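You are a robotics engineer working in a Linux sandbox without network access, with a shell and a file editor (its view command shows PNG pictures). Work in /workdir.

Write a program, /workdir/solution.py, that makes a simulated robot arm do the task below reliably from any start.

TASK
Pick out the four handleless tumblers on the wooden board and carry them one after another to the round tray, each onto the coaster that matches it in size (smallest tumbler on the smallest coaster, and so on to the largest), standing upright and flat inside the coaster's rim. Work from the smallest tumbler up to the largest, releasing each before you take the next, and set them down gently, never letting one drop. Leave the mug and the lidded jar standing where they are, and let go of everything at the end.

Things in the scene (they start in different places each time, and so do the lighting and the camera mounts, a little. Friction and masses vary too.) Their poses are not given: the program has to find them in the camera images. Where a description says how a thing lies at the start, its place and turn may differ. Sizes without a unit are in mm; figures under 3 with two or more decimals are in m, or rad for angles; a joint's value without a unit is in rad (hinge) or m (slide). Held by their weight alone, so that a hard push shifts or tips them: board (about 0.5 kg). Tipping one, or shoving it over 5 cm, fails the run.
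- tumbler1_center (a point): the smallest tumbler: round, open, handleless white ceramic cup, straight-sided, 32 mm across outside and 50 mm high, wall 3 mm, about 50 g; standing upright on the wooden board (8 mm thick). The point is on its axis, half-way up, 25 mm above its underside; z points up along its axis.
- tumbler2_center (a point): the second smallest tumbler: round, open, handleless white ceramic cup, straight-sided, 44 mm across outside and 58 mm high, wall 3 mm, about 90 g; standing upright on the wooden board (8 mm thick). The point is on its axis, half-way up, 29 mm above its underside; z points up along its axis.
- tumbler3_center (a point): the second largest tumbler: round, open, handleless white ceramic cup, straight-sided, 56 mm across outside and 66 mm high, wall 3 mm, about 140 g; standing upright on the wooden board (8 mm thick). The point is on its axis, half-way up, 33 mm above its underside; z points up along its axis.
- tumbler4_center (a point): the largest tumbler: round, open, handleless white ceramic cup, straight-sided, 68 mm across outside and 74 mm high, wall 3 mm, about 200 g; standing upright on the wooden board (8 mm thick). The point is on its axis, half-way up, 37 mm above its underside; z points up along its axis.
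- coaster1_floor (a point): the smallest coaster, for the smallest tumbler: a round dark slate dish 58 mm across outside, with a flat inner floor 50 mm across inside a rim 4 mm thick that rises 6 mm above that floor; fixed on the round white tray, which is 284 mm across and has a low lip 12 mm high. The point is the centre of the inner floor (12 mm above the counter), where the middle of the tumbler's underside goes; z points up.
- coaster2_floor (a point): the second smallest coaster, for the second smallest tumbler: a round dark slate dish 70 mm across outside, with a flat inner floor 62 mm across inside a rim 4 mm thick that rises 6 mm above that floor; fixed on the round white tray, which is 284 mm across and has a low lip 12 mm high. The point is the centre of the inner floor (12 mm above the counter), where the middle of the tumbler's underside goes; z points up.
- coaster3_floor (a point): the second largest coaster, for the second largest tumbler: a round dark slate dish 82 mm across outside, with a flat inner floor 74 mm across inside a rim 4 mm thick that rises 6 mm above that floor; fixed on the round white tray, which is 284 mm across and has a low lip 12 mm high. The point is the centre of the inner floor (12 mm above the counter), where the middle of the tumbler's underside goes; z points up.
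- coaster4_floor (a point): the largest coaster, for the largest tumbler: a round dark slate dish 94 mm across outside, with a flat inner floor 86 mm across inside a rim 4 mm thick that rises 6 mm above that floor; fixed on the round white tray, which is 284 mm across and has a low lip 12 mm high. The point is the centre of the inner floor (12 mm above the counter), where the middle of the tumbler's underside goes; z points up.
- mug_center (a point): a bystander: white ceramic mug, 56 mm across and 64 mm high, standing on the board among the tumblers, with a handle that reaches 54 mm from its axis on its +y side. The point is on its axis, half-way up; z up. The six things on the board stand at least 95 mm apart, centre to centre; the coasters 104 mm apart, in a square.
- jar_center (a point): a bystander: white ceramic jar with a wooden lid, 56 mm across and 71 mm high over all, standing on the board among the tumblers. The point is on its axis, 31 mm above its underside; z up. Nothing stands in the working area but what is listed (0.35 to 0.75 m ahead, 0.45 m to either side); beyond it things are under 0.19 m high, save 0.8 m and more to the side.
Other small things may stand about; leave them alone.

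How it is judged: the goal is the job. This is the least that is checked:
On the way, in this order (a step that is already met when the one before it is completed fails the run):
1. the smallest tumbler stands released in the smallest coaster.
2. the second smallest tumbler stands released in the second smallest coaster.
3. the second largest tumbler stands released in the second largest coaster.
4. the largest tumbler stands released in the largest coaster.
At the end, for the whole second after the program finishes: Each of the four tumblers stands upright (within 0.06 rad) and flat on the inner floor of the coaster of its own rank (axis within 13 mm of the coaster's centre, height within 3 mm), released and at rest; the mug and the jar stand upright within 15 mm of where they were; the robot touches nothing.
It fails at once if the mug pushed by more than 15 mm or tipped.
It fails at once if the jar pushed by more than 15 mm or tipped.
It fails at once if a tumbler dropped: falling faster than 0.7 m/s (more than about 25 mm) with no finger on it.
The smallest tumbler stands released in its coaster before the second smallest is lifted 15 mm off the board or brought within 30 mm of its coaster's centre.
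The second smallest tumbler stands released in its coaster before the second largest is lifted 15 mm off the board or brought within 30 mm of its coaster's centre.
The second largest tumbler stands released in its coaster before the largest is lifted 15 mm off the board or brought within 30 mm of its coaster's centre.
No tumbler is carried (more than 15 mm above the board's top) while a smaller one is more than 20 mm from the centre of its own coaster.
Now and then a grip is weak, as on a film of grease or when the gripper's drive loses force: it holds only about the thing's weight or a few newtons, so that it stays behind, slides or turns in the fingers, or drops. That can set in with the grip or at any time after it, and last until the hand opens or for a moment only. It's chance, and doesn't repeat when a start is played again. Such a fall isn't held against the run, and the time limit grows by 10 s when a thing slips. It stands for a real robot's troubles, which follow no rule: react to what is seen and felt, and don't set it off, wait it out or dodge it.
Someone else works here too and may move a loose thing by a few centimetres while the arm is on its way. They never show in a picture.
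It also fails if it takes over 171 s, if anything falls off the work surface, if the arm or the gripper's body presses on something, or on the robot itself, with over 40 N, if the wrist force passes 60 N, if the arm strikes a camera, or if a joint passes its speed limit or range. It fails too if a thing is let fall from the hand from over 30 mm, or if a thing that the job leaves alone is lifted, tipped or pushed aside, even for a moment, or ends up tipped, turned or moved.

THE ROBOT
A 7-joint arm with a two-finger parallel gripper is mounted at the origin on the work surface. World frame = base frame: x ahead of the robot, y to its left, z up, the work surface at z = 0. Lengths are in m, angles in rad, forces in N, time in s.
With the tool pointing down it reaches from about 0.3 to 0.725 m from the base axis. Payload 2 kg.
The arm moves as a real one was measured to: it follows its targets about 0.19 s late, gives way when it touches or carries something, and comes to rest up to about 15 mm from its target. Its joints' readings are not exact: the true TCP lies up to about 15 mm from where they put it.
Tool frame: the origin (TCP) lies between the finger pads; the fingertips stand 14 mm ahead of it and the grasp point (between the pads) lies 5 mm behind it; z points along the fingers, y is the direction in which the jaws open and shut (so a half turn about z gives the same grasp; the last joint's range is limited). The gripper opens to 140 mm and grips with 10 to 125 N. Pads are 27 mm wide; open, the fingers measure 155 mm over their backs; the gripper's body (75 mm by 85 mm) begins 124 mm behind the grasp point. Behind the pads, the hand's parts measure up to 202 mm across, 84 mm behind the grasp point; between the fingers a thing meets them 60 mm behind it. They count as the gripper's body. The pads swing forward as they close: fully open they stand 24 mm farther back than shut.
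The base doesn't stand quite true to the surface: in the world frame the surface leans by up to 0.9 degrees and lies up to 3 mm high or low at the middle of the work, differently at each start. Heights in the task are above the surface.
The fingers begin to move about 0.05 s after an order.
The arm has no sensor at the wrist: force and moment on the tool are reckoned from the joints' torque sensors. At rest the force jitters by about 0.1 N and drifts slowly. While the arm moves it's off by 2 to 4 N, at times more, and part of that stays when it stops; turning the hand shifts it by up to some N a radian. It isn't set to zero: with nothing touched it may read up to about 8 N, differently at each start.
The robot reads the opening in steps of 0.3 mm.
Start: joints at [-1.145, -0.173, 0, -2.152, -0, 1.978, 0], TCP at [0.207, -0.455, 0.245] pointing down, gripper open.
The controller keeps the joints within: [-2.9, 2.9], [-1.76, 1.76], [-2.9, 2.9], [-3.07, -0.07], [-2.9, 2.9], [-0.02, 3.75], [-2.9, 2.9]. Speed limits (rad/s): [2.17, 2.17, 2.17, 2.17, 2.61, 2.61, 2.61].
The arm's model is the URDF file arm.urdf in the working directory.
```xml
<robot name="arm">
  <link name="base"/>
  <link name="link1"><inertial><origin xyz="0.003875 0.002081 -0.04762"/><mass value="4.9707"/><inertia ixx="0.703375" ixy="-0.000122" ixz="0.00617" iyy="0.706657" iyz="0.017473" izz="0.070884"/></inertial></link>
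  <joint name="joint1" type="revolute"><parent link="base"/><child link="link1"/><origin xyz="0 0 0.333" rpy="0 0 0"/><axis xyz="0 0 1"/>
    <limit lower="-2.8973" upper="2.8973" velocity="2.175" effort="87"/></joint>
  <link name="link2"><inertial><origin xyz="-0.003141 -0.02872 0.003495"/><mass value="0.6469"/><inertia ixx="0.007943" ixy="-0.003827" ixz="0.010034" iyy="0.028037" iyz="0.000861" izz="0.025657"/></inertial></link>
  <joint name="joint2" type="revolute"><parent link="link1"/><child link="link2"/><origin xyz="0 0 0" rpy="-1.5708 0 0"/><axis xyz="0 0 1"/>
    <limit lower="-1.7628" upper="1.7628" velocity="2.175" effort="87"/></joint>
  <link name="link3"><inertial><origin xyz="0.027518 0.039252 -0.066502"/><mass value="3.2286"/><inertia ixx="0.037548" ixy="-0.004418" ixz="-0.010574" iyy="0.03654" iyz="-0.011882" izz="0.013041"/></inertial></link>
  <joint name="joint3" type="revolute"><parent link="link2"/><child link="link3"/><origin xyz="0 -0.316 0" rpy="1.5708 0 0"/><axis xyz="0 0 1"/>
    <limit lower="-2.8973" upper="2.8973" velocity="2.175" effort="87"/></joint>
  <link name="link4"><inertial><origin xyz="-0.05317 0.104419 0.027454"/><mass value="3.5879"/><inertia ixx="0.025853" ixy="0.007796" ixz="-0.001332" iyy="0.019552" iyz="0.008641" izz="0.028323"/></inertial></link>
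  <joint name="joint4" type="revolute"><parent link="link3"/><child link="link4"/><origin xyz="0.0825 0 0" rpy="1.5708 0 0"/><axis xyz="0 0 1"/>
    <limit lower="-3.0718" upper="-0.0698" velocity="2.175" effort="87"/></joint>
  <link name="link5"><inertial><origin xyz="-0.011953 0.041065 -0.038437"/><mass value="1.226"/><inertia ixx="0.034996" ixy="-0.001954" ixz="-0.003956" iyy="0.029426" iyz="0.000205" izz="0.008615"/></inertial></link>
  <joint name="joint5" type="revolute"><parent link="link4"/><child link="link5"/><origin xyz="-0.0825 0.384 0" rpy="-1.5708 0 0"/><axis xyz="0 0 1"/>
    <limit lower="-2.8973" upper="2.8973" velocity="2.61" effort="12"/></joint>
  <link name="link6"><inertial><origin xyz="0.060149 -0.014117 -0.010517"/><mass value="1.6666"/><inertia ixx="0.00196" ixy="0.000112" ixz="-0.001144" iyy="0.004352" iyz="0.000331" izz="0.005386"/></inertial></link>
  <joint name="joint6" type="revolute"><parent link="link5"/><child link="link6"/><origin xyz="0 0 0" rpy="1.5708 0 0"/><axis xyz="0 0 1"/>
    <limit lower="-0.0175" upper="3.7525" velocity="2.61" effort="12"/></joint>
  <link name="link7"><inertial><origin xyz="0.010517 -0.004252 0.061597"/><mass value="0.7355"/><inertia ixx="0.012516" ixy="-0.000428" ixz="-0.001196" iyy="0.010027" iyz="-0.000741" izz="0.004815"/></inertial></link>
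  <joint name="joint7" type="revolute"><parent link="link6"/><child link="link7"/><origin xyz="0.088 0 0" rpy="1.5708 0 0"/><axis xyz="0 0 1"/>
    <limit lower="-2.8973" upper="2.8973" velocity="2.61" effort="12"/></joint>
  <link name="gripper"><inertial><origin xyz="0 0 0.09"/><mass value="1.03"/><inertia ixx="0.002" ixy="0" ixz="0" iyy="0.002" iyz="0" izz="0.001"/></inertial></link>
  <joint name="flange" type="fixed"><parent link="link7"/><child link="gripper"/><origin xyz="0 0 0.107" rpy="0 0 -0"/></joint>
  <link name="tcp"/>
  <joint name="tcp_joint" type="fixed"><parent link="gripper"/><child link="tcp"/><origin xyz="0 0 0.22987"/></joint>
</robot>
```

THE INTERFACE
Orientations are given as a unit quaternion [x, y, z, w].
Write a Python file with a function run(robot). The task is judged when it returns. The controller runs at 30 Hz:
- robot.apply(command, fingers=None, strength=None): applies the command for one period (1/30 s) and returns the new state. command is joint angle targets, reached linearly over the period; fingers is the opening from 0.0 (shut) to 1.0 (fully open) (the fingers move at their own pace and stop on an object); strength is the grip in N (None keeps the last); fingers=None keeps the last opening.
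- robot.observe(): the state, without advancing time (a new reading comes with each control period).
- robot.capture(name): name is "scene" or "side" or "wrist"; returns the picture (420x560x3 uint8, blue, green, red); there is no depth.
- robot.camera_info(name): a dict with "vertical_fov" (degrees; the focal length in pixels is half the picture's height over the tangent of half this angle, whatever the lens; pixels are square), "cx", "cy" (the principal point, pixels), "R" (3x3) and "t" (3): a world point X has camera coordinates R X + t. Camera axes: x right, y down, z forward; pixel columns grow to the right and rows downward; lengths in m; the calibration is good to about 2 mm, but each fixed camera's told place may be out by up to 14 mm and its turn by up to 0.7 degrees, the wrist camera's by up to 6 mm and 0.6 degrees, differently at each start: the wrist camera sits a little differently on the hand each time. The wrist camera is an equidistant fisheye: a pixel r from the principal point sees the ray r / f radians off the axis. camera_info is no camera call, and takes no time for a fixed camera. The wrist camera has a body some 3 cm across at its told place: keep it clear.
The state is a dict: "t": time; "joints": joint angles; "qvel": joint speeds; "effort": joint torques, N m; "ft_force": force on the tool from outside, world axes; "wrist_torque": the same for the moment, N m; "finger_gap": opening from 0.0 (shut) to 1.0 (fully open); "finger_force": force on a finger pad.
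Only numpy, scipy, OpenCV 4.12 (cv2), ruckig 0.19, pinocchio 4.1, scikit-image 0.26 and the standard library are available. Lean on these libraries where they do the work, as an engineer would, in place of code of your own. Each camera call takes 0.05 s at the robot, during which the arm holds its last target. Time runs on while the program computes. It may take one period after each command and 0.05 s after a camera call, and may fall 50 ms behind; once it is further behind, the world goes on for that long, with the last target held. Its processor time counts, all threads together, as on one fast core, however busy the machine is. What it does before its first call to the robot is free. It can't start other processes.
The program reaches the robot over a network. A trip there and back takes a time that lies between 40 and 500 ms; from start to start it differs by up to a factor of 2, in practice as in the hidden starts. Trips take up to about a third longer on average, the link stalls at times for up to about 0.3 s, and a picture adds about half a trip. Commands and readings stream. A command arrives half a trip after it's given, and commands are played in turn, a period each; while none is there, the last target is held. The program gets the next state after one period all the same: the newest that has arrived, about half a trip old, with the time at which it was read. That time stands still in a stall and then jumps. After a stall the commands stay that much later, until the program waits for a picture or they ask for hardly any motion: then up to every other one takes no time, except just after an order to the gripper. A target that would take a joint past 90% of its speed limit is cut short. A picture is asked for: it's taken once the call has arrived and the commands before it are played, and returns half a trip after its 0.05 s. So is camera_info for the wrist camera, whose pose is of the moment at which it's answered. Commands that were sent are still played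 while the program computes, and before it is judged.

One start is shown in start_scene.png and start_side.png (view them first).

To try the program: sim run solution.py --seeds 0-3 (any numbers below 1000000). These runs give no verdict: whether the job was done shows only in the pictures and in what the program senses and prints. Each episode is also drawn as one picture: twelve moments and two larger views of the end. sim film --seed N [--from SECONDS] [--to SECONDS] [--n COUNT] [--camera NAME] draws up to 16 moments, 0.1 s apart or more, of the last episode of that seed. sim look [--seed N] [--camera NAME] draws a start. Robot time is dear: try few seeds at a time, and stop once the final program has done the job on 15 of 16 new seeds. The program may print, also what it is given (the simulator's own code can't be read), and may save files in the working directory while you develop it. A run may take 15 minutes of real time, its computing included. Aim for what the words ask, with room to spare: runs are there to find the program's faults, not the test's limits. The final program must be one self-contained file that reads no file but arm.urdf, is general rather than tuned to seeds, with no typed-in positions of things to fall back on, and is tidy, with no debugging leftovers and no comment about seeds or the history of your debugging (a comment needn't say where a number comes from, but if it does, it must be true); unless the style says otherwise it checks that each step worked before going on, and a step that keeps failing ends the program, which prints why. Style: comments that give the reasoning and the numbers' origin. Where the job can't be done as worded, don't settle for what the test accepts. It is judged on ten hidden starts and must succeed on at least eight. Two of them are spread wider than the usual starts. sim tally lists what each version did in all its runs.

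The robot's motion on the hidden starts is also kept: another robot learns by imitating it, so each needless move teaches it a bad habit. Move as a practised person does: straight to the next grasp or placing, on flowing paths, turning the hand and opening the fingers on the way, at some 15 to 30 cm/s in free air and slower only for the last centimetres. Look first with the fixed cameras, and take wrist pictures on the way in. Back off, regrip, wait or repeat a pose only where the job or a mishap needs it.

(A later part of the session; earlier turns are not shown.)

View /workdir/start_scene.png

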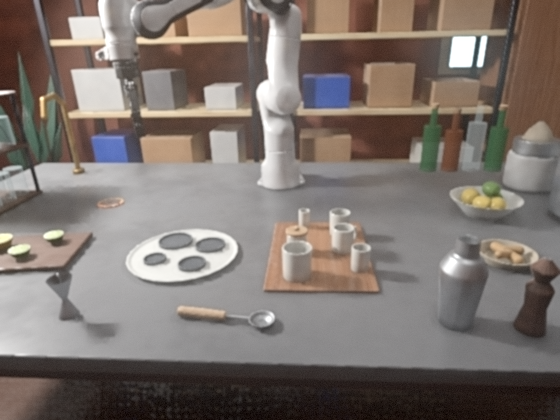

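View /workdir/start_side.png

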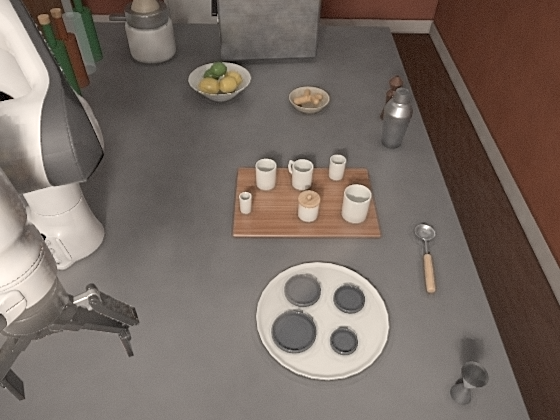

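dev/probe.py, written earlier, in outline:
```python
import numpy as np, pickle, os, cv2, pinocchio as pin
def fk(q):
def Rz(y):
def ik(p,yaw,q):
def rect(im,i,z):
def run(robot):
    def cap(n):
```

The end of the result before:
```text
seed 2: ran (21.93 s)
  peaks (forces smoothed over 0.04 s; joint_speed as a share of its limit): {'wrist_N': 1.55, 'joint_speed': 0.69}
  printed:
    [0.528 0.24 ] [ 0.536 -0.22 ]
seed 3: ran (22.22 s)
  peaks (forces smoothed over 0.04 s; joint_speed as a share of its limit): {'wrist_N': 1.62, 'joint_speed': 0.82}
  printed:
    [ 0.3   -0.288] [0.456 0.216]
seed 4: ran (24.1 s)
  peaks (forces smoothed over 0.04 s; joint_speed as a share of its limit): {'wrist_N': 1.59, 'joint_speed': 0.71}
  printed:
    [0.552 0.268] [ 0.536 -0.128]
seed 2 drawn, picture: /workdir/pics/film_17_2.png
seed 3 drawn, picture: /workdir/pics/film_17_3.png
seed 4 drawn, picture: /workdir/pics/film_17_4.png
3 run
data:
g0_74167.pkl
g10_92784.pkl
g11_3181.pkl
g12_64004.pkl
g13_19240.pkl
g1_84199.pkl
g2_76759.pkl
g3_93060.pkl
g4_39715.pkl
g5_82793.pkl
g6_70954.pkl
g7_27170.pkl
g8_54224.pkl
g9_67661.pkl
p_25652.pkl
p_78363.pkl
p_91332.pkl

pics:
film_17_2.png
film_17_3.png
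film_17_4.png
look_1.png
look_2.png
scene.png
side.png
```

```bash
cd /workdir; cat > dev/b.py <<'E'
import pickle,glob,numpy as np,cv2,sys
sys.path.insert(0,'dev')
from probe import *
np.set_printoptions(precision=4,suppress=True,linewidth=200)
for j,f in enumerate(sorted(glob.glob('data/p_*'))):
    d=pickle.load(open(f,'rb'))
    W=[p['im'] for p in d['pics'] if p['n']=='wrist'][1:]+[p['im'] for p in d['pics'] if p['n']=='side'][1:]
    cv2.imwrite(f'pics/w{j}.png',np.vstack([np.hstack(W[k:k+3]) for k in range(0,9,3)]))
    print(f,[(p['k'],round(p['a']['t'],3),round(p['b']['t'],3)) for p in d['pics']])
    if j==0:
      for k,(q,fg,s) in enumerate(d['log']):
        if k%4==0:print(k,round(s['t'],3),(fk(q)[0]*1000).round(1),((fk(s['joints'])[0]-fk(q)[0])*1000).round(1),((s['joints']-q)*1000).round(0),s['ft_force'].round(1),fg,round(s['finger_gap'],3),round(s['finger_force'],1))
E
python dev/b.py
```

View /workdir/pics/w0.png

View /workdir/pics/w1.png

View /workdir/pics/w2.png

```text
data/p_25652.pkl [(0, 0.0, 0.275), (0, 0.275, 0.7), (0, 0.7, 1.05), (100, 4.583, 4.958), (100, 5.142, 5.458), (100, 5.458, 5.817), (158, 7.725, 8.142), (198, 9.7, 10.058), (234, 11.475, 11.858), (249, 12.617, 13.0), (340, 16.233, 16.592), (401, 18.842, 19.175), (401, 19.425, 19.767)]
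0 1.275 [ 206.7 -455.6  245.6] [-0. -0.  0.] [-0. -1.  0. -1.  0.  1. -0.] [-4.7 -1.4 -0.9] 0.5 0.999 0.0
4 1.433 [ 207.6 -453.7  245.3] [-0.9 -1.9  0.2] [-3.  3.  0.  4.  0.  0. -0.] [-4.7 -1.3 -0.9] 0.5 0.999 0.0
8 1.508 [ 211.6 -445.3  244.3] [ -4.9 -10.4   1.2] [-18.  20.  -0.  25.   0.  -3.  -1.] [-4.7 -1.4 -0.9] 0.5 0.999 0.0
12 1.675 [ 220.3 -427.1  242.2] [-13.6 -28.6   3.4] [-50.  57.   0.  68.   0. -10.  -5.] [-4.7 -1.6 -1.3] 0.5 0.78 0.0
16 1.825 [ 234.4 -397.4  238.7] [-27.3 -57.9   6.8] [-107.  113.    1.  133.    0.  -19.  -15.] [-5.5 -2.  -1.1] 0.5 0.516 0.0
20 1.958 [ 254.2 -356.   233.8] [-43.2 -95.3   9.8] [-183.  184.    1.  208.    0.  -28.  -37.] [-6.7 -3.  -0.1] 0.5 0.5 0.0
24 2.058 [ 279.1 -303.8  227.6] [ -61.7 -138.5   12.9] [-287.  251.    1.  276.    0.  -35.  -77.] [-5.1 -3.8 -0.6] 0.5 0.5 0.0
28 2.233 [ 308.4 -242.4  220.4] [ -71.6 -167.    14.7] [-383.  268.    3.  288.    0.  -43. -140.] [-4.7 -1.2 -1.2] 0.5 0.5 0.0
32 2.367 [ 340.8 -174.4  212.3] [ -82.1 -194.5   19. ] [-491.  235.    5.  263.    0.  -59. -206.] [-4.3 -3.4  0.5] 0.5 0.5 0.0
36 2.483 [ 375.  -102.9  203.9] [ -92.8 -220.2   23.7] [-593.  147.    9.  197.    0.  -86. -263.] [-3.2 -2.9 -0.4] 0.5 0.5 0.0
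40 2.575 [409.4 -30.9 195.3] [-106.7 -250.3   28.6] [-684.   19.   13.  101.    0. -118. -301.] [-2.6 -2.4 -0.6] 0.5 0.5 0.0
44 2.75 [442.4  38.3 187.2] [ -98.6 -229.    27.9] [-607. -162.   18.  -64.    0. -127. -247.] [-2.3 -2.5 -0.6] 0.5 0.5 0.0
48 2.883 [472.6 101.6 179.7] [ -98.1 -218.4   28. ] [-528. -299.   19. -204.    0. -112. -180.] [-0.5 -2.4 -0.7] 0.5 0.5 0.0
52 3.0 [498.7 156.3 173.2] [-100.  -208.3   29. ] [-448. -401.   19. -326.    0.  -75. -112.] [-0.8 -3.8 -0.9] 0.5 0.5 0.0
56 3.15 [519.8 200.5 168. ] [ -94.4 -173.9   26.5] [-321. -434.   19. -403.    0.  -16.  -39.] [-2.1 -1.4 -0.1] 0.5 0.5 0.0
60 3.242 [535.4 233.1 164.1] [ -93.1 -163.1   26.9] [-270. -447.   19. -446.    0.   19.   -6.] [-0.6 -2.9 -2.3] 0.5 0.5 0.0
64 3.425 [545.4 254.1 161.6] [ -69.8 -111.3   21.6] [-162. -342.   18. -371.    0.   45.   18.] [ 3.3 -4.4 -0.5] 0.5 0.5 0.0
68 3.558 [550.4 264.7 160.4] [-52.2 -79.6  15.9] [-110. -258.   18. -297.    0.   53.   22.] [ 1.4 -2.4 -0.4] 0.5 0.5 0.0
72 3.667 [551.9 267.9 160. ] [-36.8 -52.8  10.4] [ -74. -185.   18. -224.    0.   55.   24.] [ 2.  -0.6 -0.8] 0.5 0.5 0.0
76 3.817 [552. 268. 160.] [-19.1 -21.7   2.7] [ -37.  -97.   18. -131.    0.   53.   24.] [-0.4 -1.3  0.8] 0.5 0.5 0.0
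80 3.967 [552. 268. 160.] [-9.  -5.2 -2.3] [-19. -42.  17. -69.   0.  43.  23.] [ 0.2 -1.4 -0.7] 0.5 0.5 0.0
84 3.967 [552. 268. 160.] [-9.  -5.2 -2.3] [-19. -42.  17. -69.   0.  43.  23.] [ 0.2 -1.4 -0.7] 0.5 0.5 0.0
88 4.233 [552. 268. 160.] [-1.8 -0.7 -3.4] [-14. -13.  14. -31.   0.  31.  16.] [ 0.1 -2.3 -0.3] 0.5 0.5 0.0
92 4.367 [552. 268. 160.] [-1.1 -1.2 -2.6] [-14. -13.  13. -29.   0.  28.  15.] [ 0.2 -2.6 -0.7] 0.5 0.5 0.0
96 4.5 [552. 268. 160.] [-1.  -1.2 -2.3] [-14. -13.  13. -28.   0.  27.  15.] [ 0.2 -2.4 -1. ] 0.5 0.5 0.0
100 5.85 [552. 268. 160.] [-1.  -1.3 -2.2] [-14. -13.  13. -28.   0.  27.  14.] [ 0.2 -2.3 -0.8] 0.0 0.5 0.0
104 5.992 [552. 268. 156.] [-1.  -1.3  1.8] [-14. -17.  13. -23.   0.  18.  14.] [ 0.2 -2.3 -0.8] 0.0 0.5 0.0
108 6.15 [552. 268. 145.] [-1.  -1.3 12.7] [-14. -29.  13.  -9.   0.  -7.  14.] [ 0.3 -2.3 -1. ] 0.0 0.415 0.0
112 6.283 [552. 268. 134.] [-1.  -1.3 23.5] [-14. -41.  13.   3.   0. -31.  14.] [ 0.2 -2.5 -0.6] 0.0 0.177 0.0
116 6.408 [552. 268. 130.] [-1.5 -1.5 25.7] [-14. -42.  13.   7.   0. -40.  14.] [ 0.7 -3.3  1.1] 0.0 0.002 0.0
120 6.533 [552. 268. 130.] [-3.1 -2.2 19.8] [-14. -33.  13.   7.   0. -40.  14.] [ 1.  -2.4  2. ] 0.0 0.0 0.0
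124 6.683 [552. 268. 130.] [-3.2 -2.2  8.9] [-14. -13.  13.   7.   0. -30.  14.] [ 1.8 -3.4  1.5] 0.0 0.0 0.0
128 6.808 [552. 268. 130.] [-2.7 -2.   1.8] [-14.  -0.  13.   7.   0. -21.  14.] [ 2.6 -3.   0.9] 0.0 0.0 0.0
132 6.942 [552. 268. 130.] [-2.6 -1.9 -0.6] [-14.   4.  13.   7.   0. -18.  14.] [ 3.1 -3.4  1.4] 0.0 0.0 0.0
136 7.083 [552. 268. 130.] [-2.5 -1.8 -0.6] [-14.   4.  13.   7.   0. -17.  14.] [ 3.  -3.6  1.6] 0.0 0.0 0.0
140 7.208 [552. 268. 130.] [-2.4 -1.8 -0.6] [-14.   4.  13.   7.   0. -17.  14.] [ 3.1 -3.7  1.6] 0.0 0.0 0.0
144 7.35 [552. 268. 130.] [-2.4 -1.8 -0.6] [-14.   4.  13.   7.   0. -17.  14.] [ 3.1 -3.5  1.5] 0.0 0.0 0.0
148 7.483 [552. 268. 130.] [-2.4 -1.8 -0.6] [-14.   4.  13.   7.   0. -17.  14.] [ 3.1 -3.6  1.5] 0.0 0.0 0.0
152 7.6 [552. 268. 130.] [-2.4 -1.8 -0.6] [-14.   4.  13.   7.   0. -17.  14.] [ 3.1 -3.5  1.4] 0.0 0.0 0.0
156 7.692 [552. 268. 130.] [-2.4 -1.8 -0.6] [-14.   4.  13.   7.   0. -17.  14.] [ 3.2 -3.6  1.4] 0.0 0.0 0.0
160 8.467 [552.6 268.  130. ] [-3.  -1.8 -0.6] [-14.   2.  13.   5.   0. -16.  15.] [ 3.3 -3.3  1.3] 0.3 0.0 0.0
164 8.6 [556.4 268.  130. ] [-6.8 -1.8 -0.6] [-11.  -7.  13.  -9.   0. -12.  18.] [ 3.3 -3.4  1.2] 0.3 0.0 0.0
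168 8.717 [560.8 268.  130. ] [-11.2  -1.8  -0.6] [ -8. -19.  13. -26.   0.  -7.  21.] [ 3.3 -3.4  1.2] 0.3 0.174 0.0
172 8.833 [562. 268. 130.] [-12.3  -1.8  -0.6] [ -7. -22.  12. -30.   0.  -5.  21.] [ 3.2 -3.6  1.1] 0.3 0.299 0.0
176 8.967 [562. 268. 130.] [-11.8  -2.5  -0.5] [ -7. -22.  11. -30.   0.  -4.  20.] [ 3.  -3.6  1. ] 0.3 0.299 0.0
180 9.125 [562. 268. 130.] [-9.9 -3.6 -0. ] [ -7. -20.   8. -27.   0.  -4.  17.] [ 2.4 -3.   0.5] 0.3 0.299 0.0
184 9.267 [562. 268. 130.] [-8.3 -3.7  0.1] [ -7. -18.   7. -23.   0.  -4.  16.] [ 1.9 -3.   0.8] 0.3 0.299 0.0
188 9.4 [562. 268. 130.] [-7.8 -3.5 -0.1] [ -7. -16.   7. -22.   0.  -4.  16.] [ 1.6 -3.   0.8] 0.3 0.299 0.0
192 9.525 [562. 268. 130.] [-7.7 -3.4 -0.3] [ -7. -16.   7. -21.   0.  -4.  16.] [ 1.6 -3.1  1.1] 0.3 0.299 0.0
196 9.667 [562. 268. 130.] [-7.7 -3.4 -0.3] [ -7. -15.   7. -21.   0.  -4.  16.] [ 1.8 -3.2  1.1] 0.3 0.299 0.0
200 10.383 [561.6 268.2 130.1] [-7.3 -3.6 -0.3] [ -8. -15.   7. -20.   0.  -4.  21.] [ 1.7 -3.3  1. ] 0.7 0.299 0.0
204 10.508 [558.2 270.1 131.1] [-3.9 -5.6 -1.3] [-13.  -7.   7. -12.   0.  -5.  74.] [ 1.6 -3.3  1. ] 0.7 0.299 0.0
208 10.642 [550.1 274.8 133.4] [  4.3 -10.2  -3.6] [-26.  11.   7.   8.   0.  -7. 202.] [ 1.7 -3.3  1.1] 0.7 0.387 0.0
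212 10.75 [537.7 281.9 136.9] [ 16.6 -17.3  -7.2] [-45.  37.   7.  36.   0.  -8. 390.] [ 1.3 -3.2  0.9] 0.7 0.58 0.0
216 10.858 [523.4 290.1 141. ] [ 31.  -25.4 -11.3] [-68.  67.   7.  67.   0.  -9. 591.] [ 1.5 -3.3  1. ] 0.7 0.7 0.0
220 11.033 [509.7 297.9 144.9] [ 42.5 -28.8 -15.2] [-83.  94.   7.  94.   0.  -9. 686.] [ 3.5 -3.9  0.8] 0.7 0.7 0.0
224 11.175 [499.2 303.9 147.9] [ 47.7 -24.9 -17.3] [-83. 112.   7. 112.   0.  -9. 676.] [ 4.2 -2.2 -0.1] 0.7 0.7 0.0
228 11.317 [493.5 307.1 149.6] [ 42.4 -16.4 -16. ] [-67. 106.   7. 106.   0.  -8. 549.] [ 3.5 -0.9 -1.2] 0.7 0.7 0.0
232 11.433 [492. 308. 150.] [ 32.3  -8.3 -12.6] [-48.  87.   7.  88.   0.  -8. 392.] [ 4.6  0.2 -1.1] 0.7 0.7 0.0
236 12.217 [492. 308. 150.] [ 4.9  2.3 -3.6] [-8. 25.  7. 26.  0. -8. 16.] [ 8.   2.3 -1.4] 0.7 0.7 0.0
240 12.3 [492. 308. 150.] [ 4.9  2.3 -3.6] [-8. 25.  7. 26.  0. -8. 15.] [ 8.1  2.2 -1.3] 0.7 0.7 0.0
244 12.5 [492. 308. 150.] [ 4.9  2.3 -3.6] [-8. 25.  7. 26.  0. -8. 15.] [ 8.1  2.3 -1.3] 0.7 0.7 0.0
248 12.617 [492. 308. 150.] [ 4.9  2.3 -3.6] [-8. 25.  7. 26.  0. -8. 15.] [ 8.   2.4 -1.3] 0.7 0.7 0.0
252 13.317 [492.1 307.1 150. ] [ 4.8  3.2 -3.6] [-7. 26.  7. 28.  0. -8. 12.] [ 7.9  2.4 -1.1] 1.0 0.7 0.0
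256 13.458 [492.6 301.6 150. ] [ 4.2  8.8 -3.6] [  2.  33.   7.  37.   0. -11.  -2.] [ 7.9  2.4 -1.2] 1.0 0.7 0.0
260 13.608 [494.  288.4 150. ] [ 2.9 21.9 -3.6] [ 22.  49.   7.  58.   0. -16. -35.] [ 7.8  2.3 -0.8] 1.0 0.933 0.0
264 13.733 [496.2 266.3 150. ] [ 0.7 43.5 -3.7] [ 58.  74.   6.  91.   0. -24. -91.] [ 7.8  3.1 -1.2] 1.0 0.999 0.0
268 13.875 [499.4 235.1 150. ] [-2.  69.3 -4.2] [ 108.  102.    1.  126.    0.  -34. -164.] [ 5.9  4.4 -1.4] 1.0 0.999 0.0
272 13.992 [503.3 196.1 150. ] [-4.5 97.2 -4.7] [ 161.  126.   -1.  155.    0.  -43. -235.] [ 6.4  3.6 -1.3] 1.0 0.999 0.0
276 14.142 [507.8 151.  150. ] [ -5.5 117.9  -4.8] [ 206.  134.   -3.  164.    0.  -48. -287.] [ 4.3  2.6 -0.3] 1.0 0.999 0.0
280 14.275 [512.8 102.4 150. ] [ -6.1 137.9  -4.5] [ 251.  129.   -5.  156.    0.  -47. -339.] [ 4.   3.5 -1.9] 1.0 0.999 0.0
284 14.392 [517.7  53.  150. ] [ -7.6 158.4  -4.3] [ 297.  112.   -6.  134.    0.  -42. -379.] [ 3.4  3.5 -1.5] 1.0 0.999 0.0
288 14.508 [522.5   5.9 150. ] [ -8.3 169.2  -4.3] [ 324.   81.   -7.   95.    0.  -34. -401.] [ 3.7  2.9 -0.2] 1.0 0.999 0.0
292 14.642 [526.8 -36.5 150. ] [ -7.8 162.5  -3.9] [ 315.   40.   -8.   43.    0.  -24. -396.] [ 2.6  1.3 -0.3] 1.0 0.999 0.0
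296 14.783 [530.3 -71.8 150. ] [ -7.3 142.6  -3.4] [ 279.    0.  -10.   -4.    0.  -15. -367.] [ 2.1 -2.2 -0.5] 1.0 0.999 0.0
300 14.942 [533.  -98.5 150. ] [ -6.9 110.6  -2.7] [ 216.  -26.  -10.  -36.    0.   -8. -307.] [ 2.9 -2.8 -1.8] 1.0 0.999 0.0
304 15.075 [ 534.8 -116.1  150. ] [-8.5 84.3 -2.5] [ 164.  -41.  -11.  -55.    0.   -1. -252.] [ 0.8 -3.1 -0.2] 1.0 0.999 0.0
308 15.2 [ 535.7 -125.2  150. ] [-11.4  59.1  -1.9] [ 115.  -49.  -11.  -64.    0.    4. -194.] [ 0.5 -1.6 -0.6] 1.0 0.999 0.0
312 15.333 [ 536.  -127.9  150. ] [-12.4  33.6  -0.4] [  67.  -47.  -11.  -59.    0.    4. -130.] [-0.4 -1.8 -1.4] 1.0 0.999 0.0
316 15.467 [ 536. -128.  150.] [-10.8  14.5   0.5] [ 32. -37. -11. -44.   0.   4. -79.] [-1.8 -0.2  0.3] 1.0 0.999 0.0
320 15.608 [ 536. -128.  150.] [-8.6  3.4  0. ] [ 13. -24. -11. -31.   0.   4. -44.] [-1.2 -1.   0.2] 1.0 0.999 0.0
324 15.742 [ 536. -128.  150.] [-7.1  0.  -0.9] [  8. -17. -11. -23.   0.   4. -28.] [-1.6 -0.8  0.7] 1.0 0.999 0.0
328 15.858 [ 536. -128.  150.] [-6.4 -0.1 -1.3] [  8. -14. -10. -20.   0.   4. -22.] [-2.2 -1.   1.3] 1.0 0.999 0.0
332 15.983 [ 536. -128.  150.] [-6.1 -0.2 -1.4] [  8. -13. -10. -20.   0.   4. -19.] [-2.3 -1.   1. ] 1.0 0.999 0.0
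336 16.142 [ 536. -128.  150.] [-6.  -0.2 -1.2] [  8. -13. -10. -19.   0.   4. -18.] [-2.5 -1.1  1.1] 1.0 0.999 0.0
340 16.842 [ 536. -128.  150.] [-6.  -0.2 -1.2] [  8. -13. -10. -19.   0.   4. -18.] [-2.6 -1.1  0.9] 0.4 0.999 0.0
344 16.958 [ 536.  -128.   148.1] [-6.  -0.2  0.7] [  8. -15. -10. -17.   0.  -0. -18.] [-2.6 -1.1  1. ] 0.4 0.999 0.0
348 17.108 [ 536.  -128.   140.7] [-5.9 -0.2  8.2] [  8. -25. -10.  -8.   0. -18. -18.] [-2.7 -1.1  0.7] 0.4 0.915 0.0
352 17.233 [ 536.  -128.   127.3] [-5.9 -0.2 21.5] [  8. -42. -10.   6.   0. -51. -18.] [-2.5 -1.2  0.9] 0.4 0.691 0.0
356 17.367 [ 536.  -128.   109.7] [-6.3 -0.1 37.8] [  8. -65. -10.  23.   0. -93. -18.] [-2.1 -0.9  1.6] 0.4 0.453 0.0
360 17.492 [ 536.  -128.    91.2] [-5.9 -0.2 52.1] [   8.  -85.  -10.   38.    0. -131.  -18.] [-0.5 -1.2  2.1] 0.4 0.401 0.0
364 17.617 [ 536.  -128.    75.3] [-3.7 -0.8 59.3] [   8.  -94.  -10.   47.    0. -148.  -18.] [-0.7 -0.3  2.7] 0.4 0.401 0.0
368 17.767 [ 536.  -128.    64.8] [-2.3 -1.2 51.4] [   8.  -83.  -10.   40.    0. -130.  -18.] [ 0.7 -1.3  1. ] 0.4 0.401 0.0
372 17.908 [ 536.  -128.    60.5] [-2.5 -1.3 34.9] [  8. -58. -10.  26.   0. -94. -18.] [-0.7 -1.1  0.9] 0.4 0.401 0.0
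376 18.042 [ 536. -128.   60.] [-3.  -1.2 17.9] [  8. -30. -10.  16.   0. -57. -18.] [-1.1 -2.7  1. ] 0.4 0.401 0.0
380 18.158 [ 536. -128.   60.] [-3.1 -1.2  7.3] [  8. -11. -10.  11.   0. -35. -18.] [ 0.1 -2.6  0.5] 0.4 0.401 0.0
384 18.308 [ 536. -128.   60.] [-2.7 -1.4  0.9] [  8.   2. -10.  10.   0. -22. -18.] [-0.1 -3.5  0. ] 0.4 0.401 0.0
388 18.442 [ 536. -128.   60.] [-2.5 -1.4  0.2] [  8.   4. -10.  10.   0. -20. -18.] [ 0.3 -3.7  0.7] 0.4 0.401 0.0
392 18.55 [ 536. -128.   60.] [-2.3 -1.5  0.2] [  8.   4. -10.  10.   0. -20. -18.] [ 0.  -3.8  0.3] 0.4 0.401 0.0
396 18.708 [ 536. -128.   60.] [-2.2 -1.5  0.2] [  8.   4. -10.  10.   0. -19. -18.] [-0.  -3.8  0.3] 0.4 0.401 0.0
400 18.842 [ 536. -128.   60.] [-2.2 -1.5  0.2] [  8.   4. -10.  10.   0. -19. -18.] [-0.1 -3.7  0.3] 0.4 0.401 0.0
404 19.883 [ 536.  -126.8   60. ] [-2.2 -2.7  0.2] [  5.   5. -10.  11.   0. -20. -20.] [-0.1 -3.7  0.4] 0.4 0.401 0.0
408 20.008 [ 536.  -122.4   60. ] [-2.2 -7.1  0.2] [ -2.   7. -10.  15.   0. -21. -28.] [-0.1 -3.7  0.3] 0.4 0.401 0.0
412 20.167 [ 536.  -118.6   60. ] [ -2.2 -10.9   0.2] [ -9.  10. -10.  18.   0. -22. -34.] [-0.1 -3.7  0.4] 0.4 0.401 0.0
416 20.25 [ 536. -118.   60.] [ -2.1 -11.2   0.2] [-10.  10. -10.  19.   0. -22. -35.] [-0.2 -3.9  0.2] 0.4 0.401 0.0
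420 20.433 [ 536. -118.   60.] [-1.3 -7.7  0.2] [-10.  10.  -4.  19.   0. -22. -28.] [ 0.7 -4.  -0.6] 0.4 0.401 0.0
424 20.525 [ 536. -118.   60.] [-0.8 -5.3  0.2] [ -7.  10.  -2.  18.   0. -22. -24.] [ 0.4 -3.7 -0.6] 0.4 0.401 0.0
428 20.692 [ 536. -118.   60.] [-0.4 -3.   0.1] [ -4.  10.  -1.  18.   0. -22. -20.] [ 0.3 -3.8 -0.5] 0.4 0.401 0.0
432 20.8 [ 536. -118.   60.] [-0.4 -2.9  0.1] [ -4.  10.  -1.  18.   0. -22. -20.] [ 0.1 -4.  -0.5] 0.4 0.401 0.0
436 20.958 [ 536. -118.   60.] [-0.4 -2.9  0. ] [ -4.  10.  -1.  18.   0. -22. -19.] [-0.  -4.  -0.4] 0.4 0.401 0.0
440 21.092 [ 536.  -118.4   63.2] [-0.4 -2.5 -3.1] [ -3.  15.  -1.  16.   0. -14. -19.] [-0.2 -4.  -0.5] 0.4 0.401 0.0
444 21.183 [ 536.  -119.6   74.7] [ -0.4  -1.3 -14.6] [ -1.  35.  -1.   9.   0.  13. -17.] [-0.2 -4.  -0.4] 0.4 0.401 0.0
448 21.342 [ 536.  -121.8   93.9] [ -0.4   0.9 -33.8] [  3.  66.  -1.  -7.   0.  59. -13.] [-0.3 -4.  -0.4] 0.4 0.401 0.0
452 21.508 [ 536.  -124.2  116.1] [ -0.2   3.3 -55.5] [  7.  97.  -1. -28.   0. 112.  -8.] [-0.8 -3.4 -1.5] 0.4 0.401 0.0
456 21.617 [ 536.  -126.4  135.3] [  1.8   5.  -70.1] [ 11. 114.  -1. -49.   0. 158.  -5.] [-1.3 -1.4 -2.5] 0.4 0.401 0.0
460 21.75 [ 536.  -127.6  146.8] [  3.7   5.8 -68.4] [ 13. 105.  -1. -57.   0. 164.  -2.] [-1.1 -1.4 -0.8] 0.4 0.401 0.0
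464 21.9 [ 536. -128.  150.] [  4.4   5.3 -50.2] [ 12.  75.  -1. -44.   0. 123.  -2.] [-1.5 -1.4 -1. ] 0.4 0.401 0.0
468 22.025 [ 536. -128.  150.] [  4.9   3.3 -29.8] [  9.  46.  -1. -26.   0.  78.  -2.] [ 0.2  0.8 -1.2] 0.4 0.401 0.0
472 22.167 [ 536. -128.  150.] [  5.    1.4 -11.7] [  6.  19.  -1. -11.   0.  40.  -2.] [-0.5 -1.1 -0.8] 0.4 0.401 0.0
476 22.267 [ 536. -128.  150.] [ 4.6  0.8 -5.4] [ 5.  9. -1. -7.  0. 28. -2.] [ 0.2 -0.3 -0.9] 0.4 0.401 0.0
480 22.433 [ 536. -128.  150.] [ 3.9  0.9 -4. ] [ 4.  6. -1. -7.  0. 23. -2.] [ 0.   0.2 -1.1] 0.4 0.401 0.0
484 22.558 [ 536. -128.  150.] [ 3.7  1.  -4.1] [ 4.  6. -1. -7.  0. 23. -2.] [-0.1  0.1 -1.3] 0.4 0.401 0.0
data/p_78363.pkl [(0, 0.0, 0.242), (0, 0.242, 0.467), (0, 0.467, 0.725), (100, 4.167, 4.392), (100, 4.508, 4.733), (100, 4.733, 5.092), (158, 7.017, 7.267), (198, 8.742, 8.967), (234, 10.283, 10.592), (249, 11.233, 11.475), (340, 14.642, 14.867), (401, 17.033, 17.3), (401, 17.442, 17.667)]
data/p_91332.pkl [(0, 0.0, 0.175), (0, 0.175, 0.392), (0, 0.392, 0.658), (100, 4.1, 4.367), (100, 4.508, 4.75), (100, 4.75, 4.975), (158, 6.933, 7.183), (198, 8.733, 9.008), (234, 10.35, 10.625), (249, 11.267, 11.508), (340, 14.667, 14.933), (401, 17.258, 17.525), (401, 17.658, 17.95)]
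```

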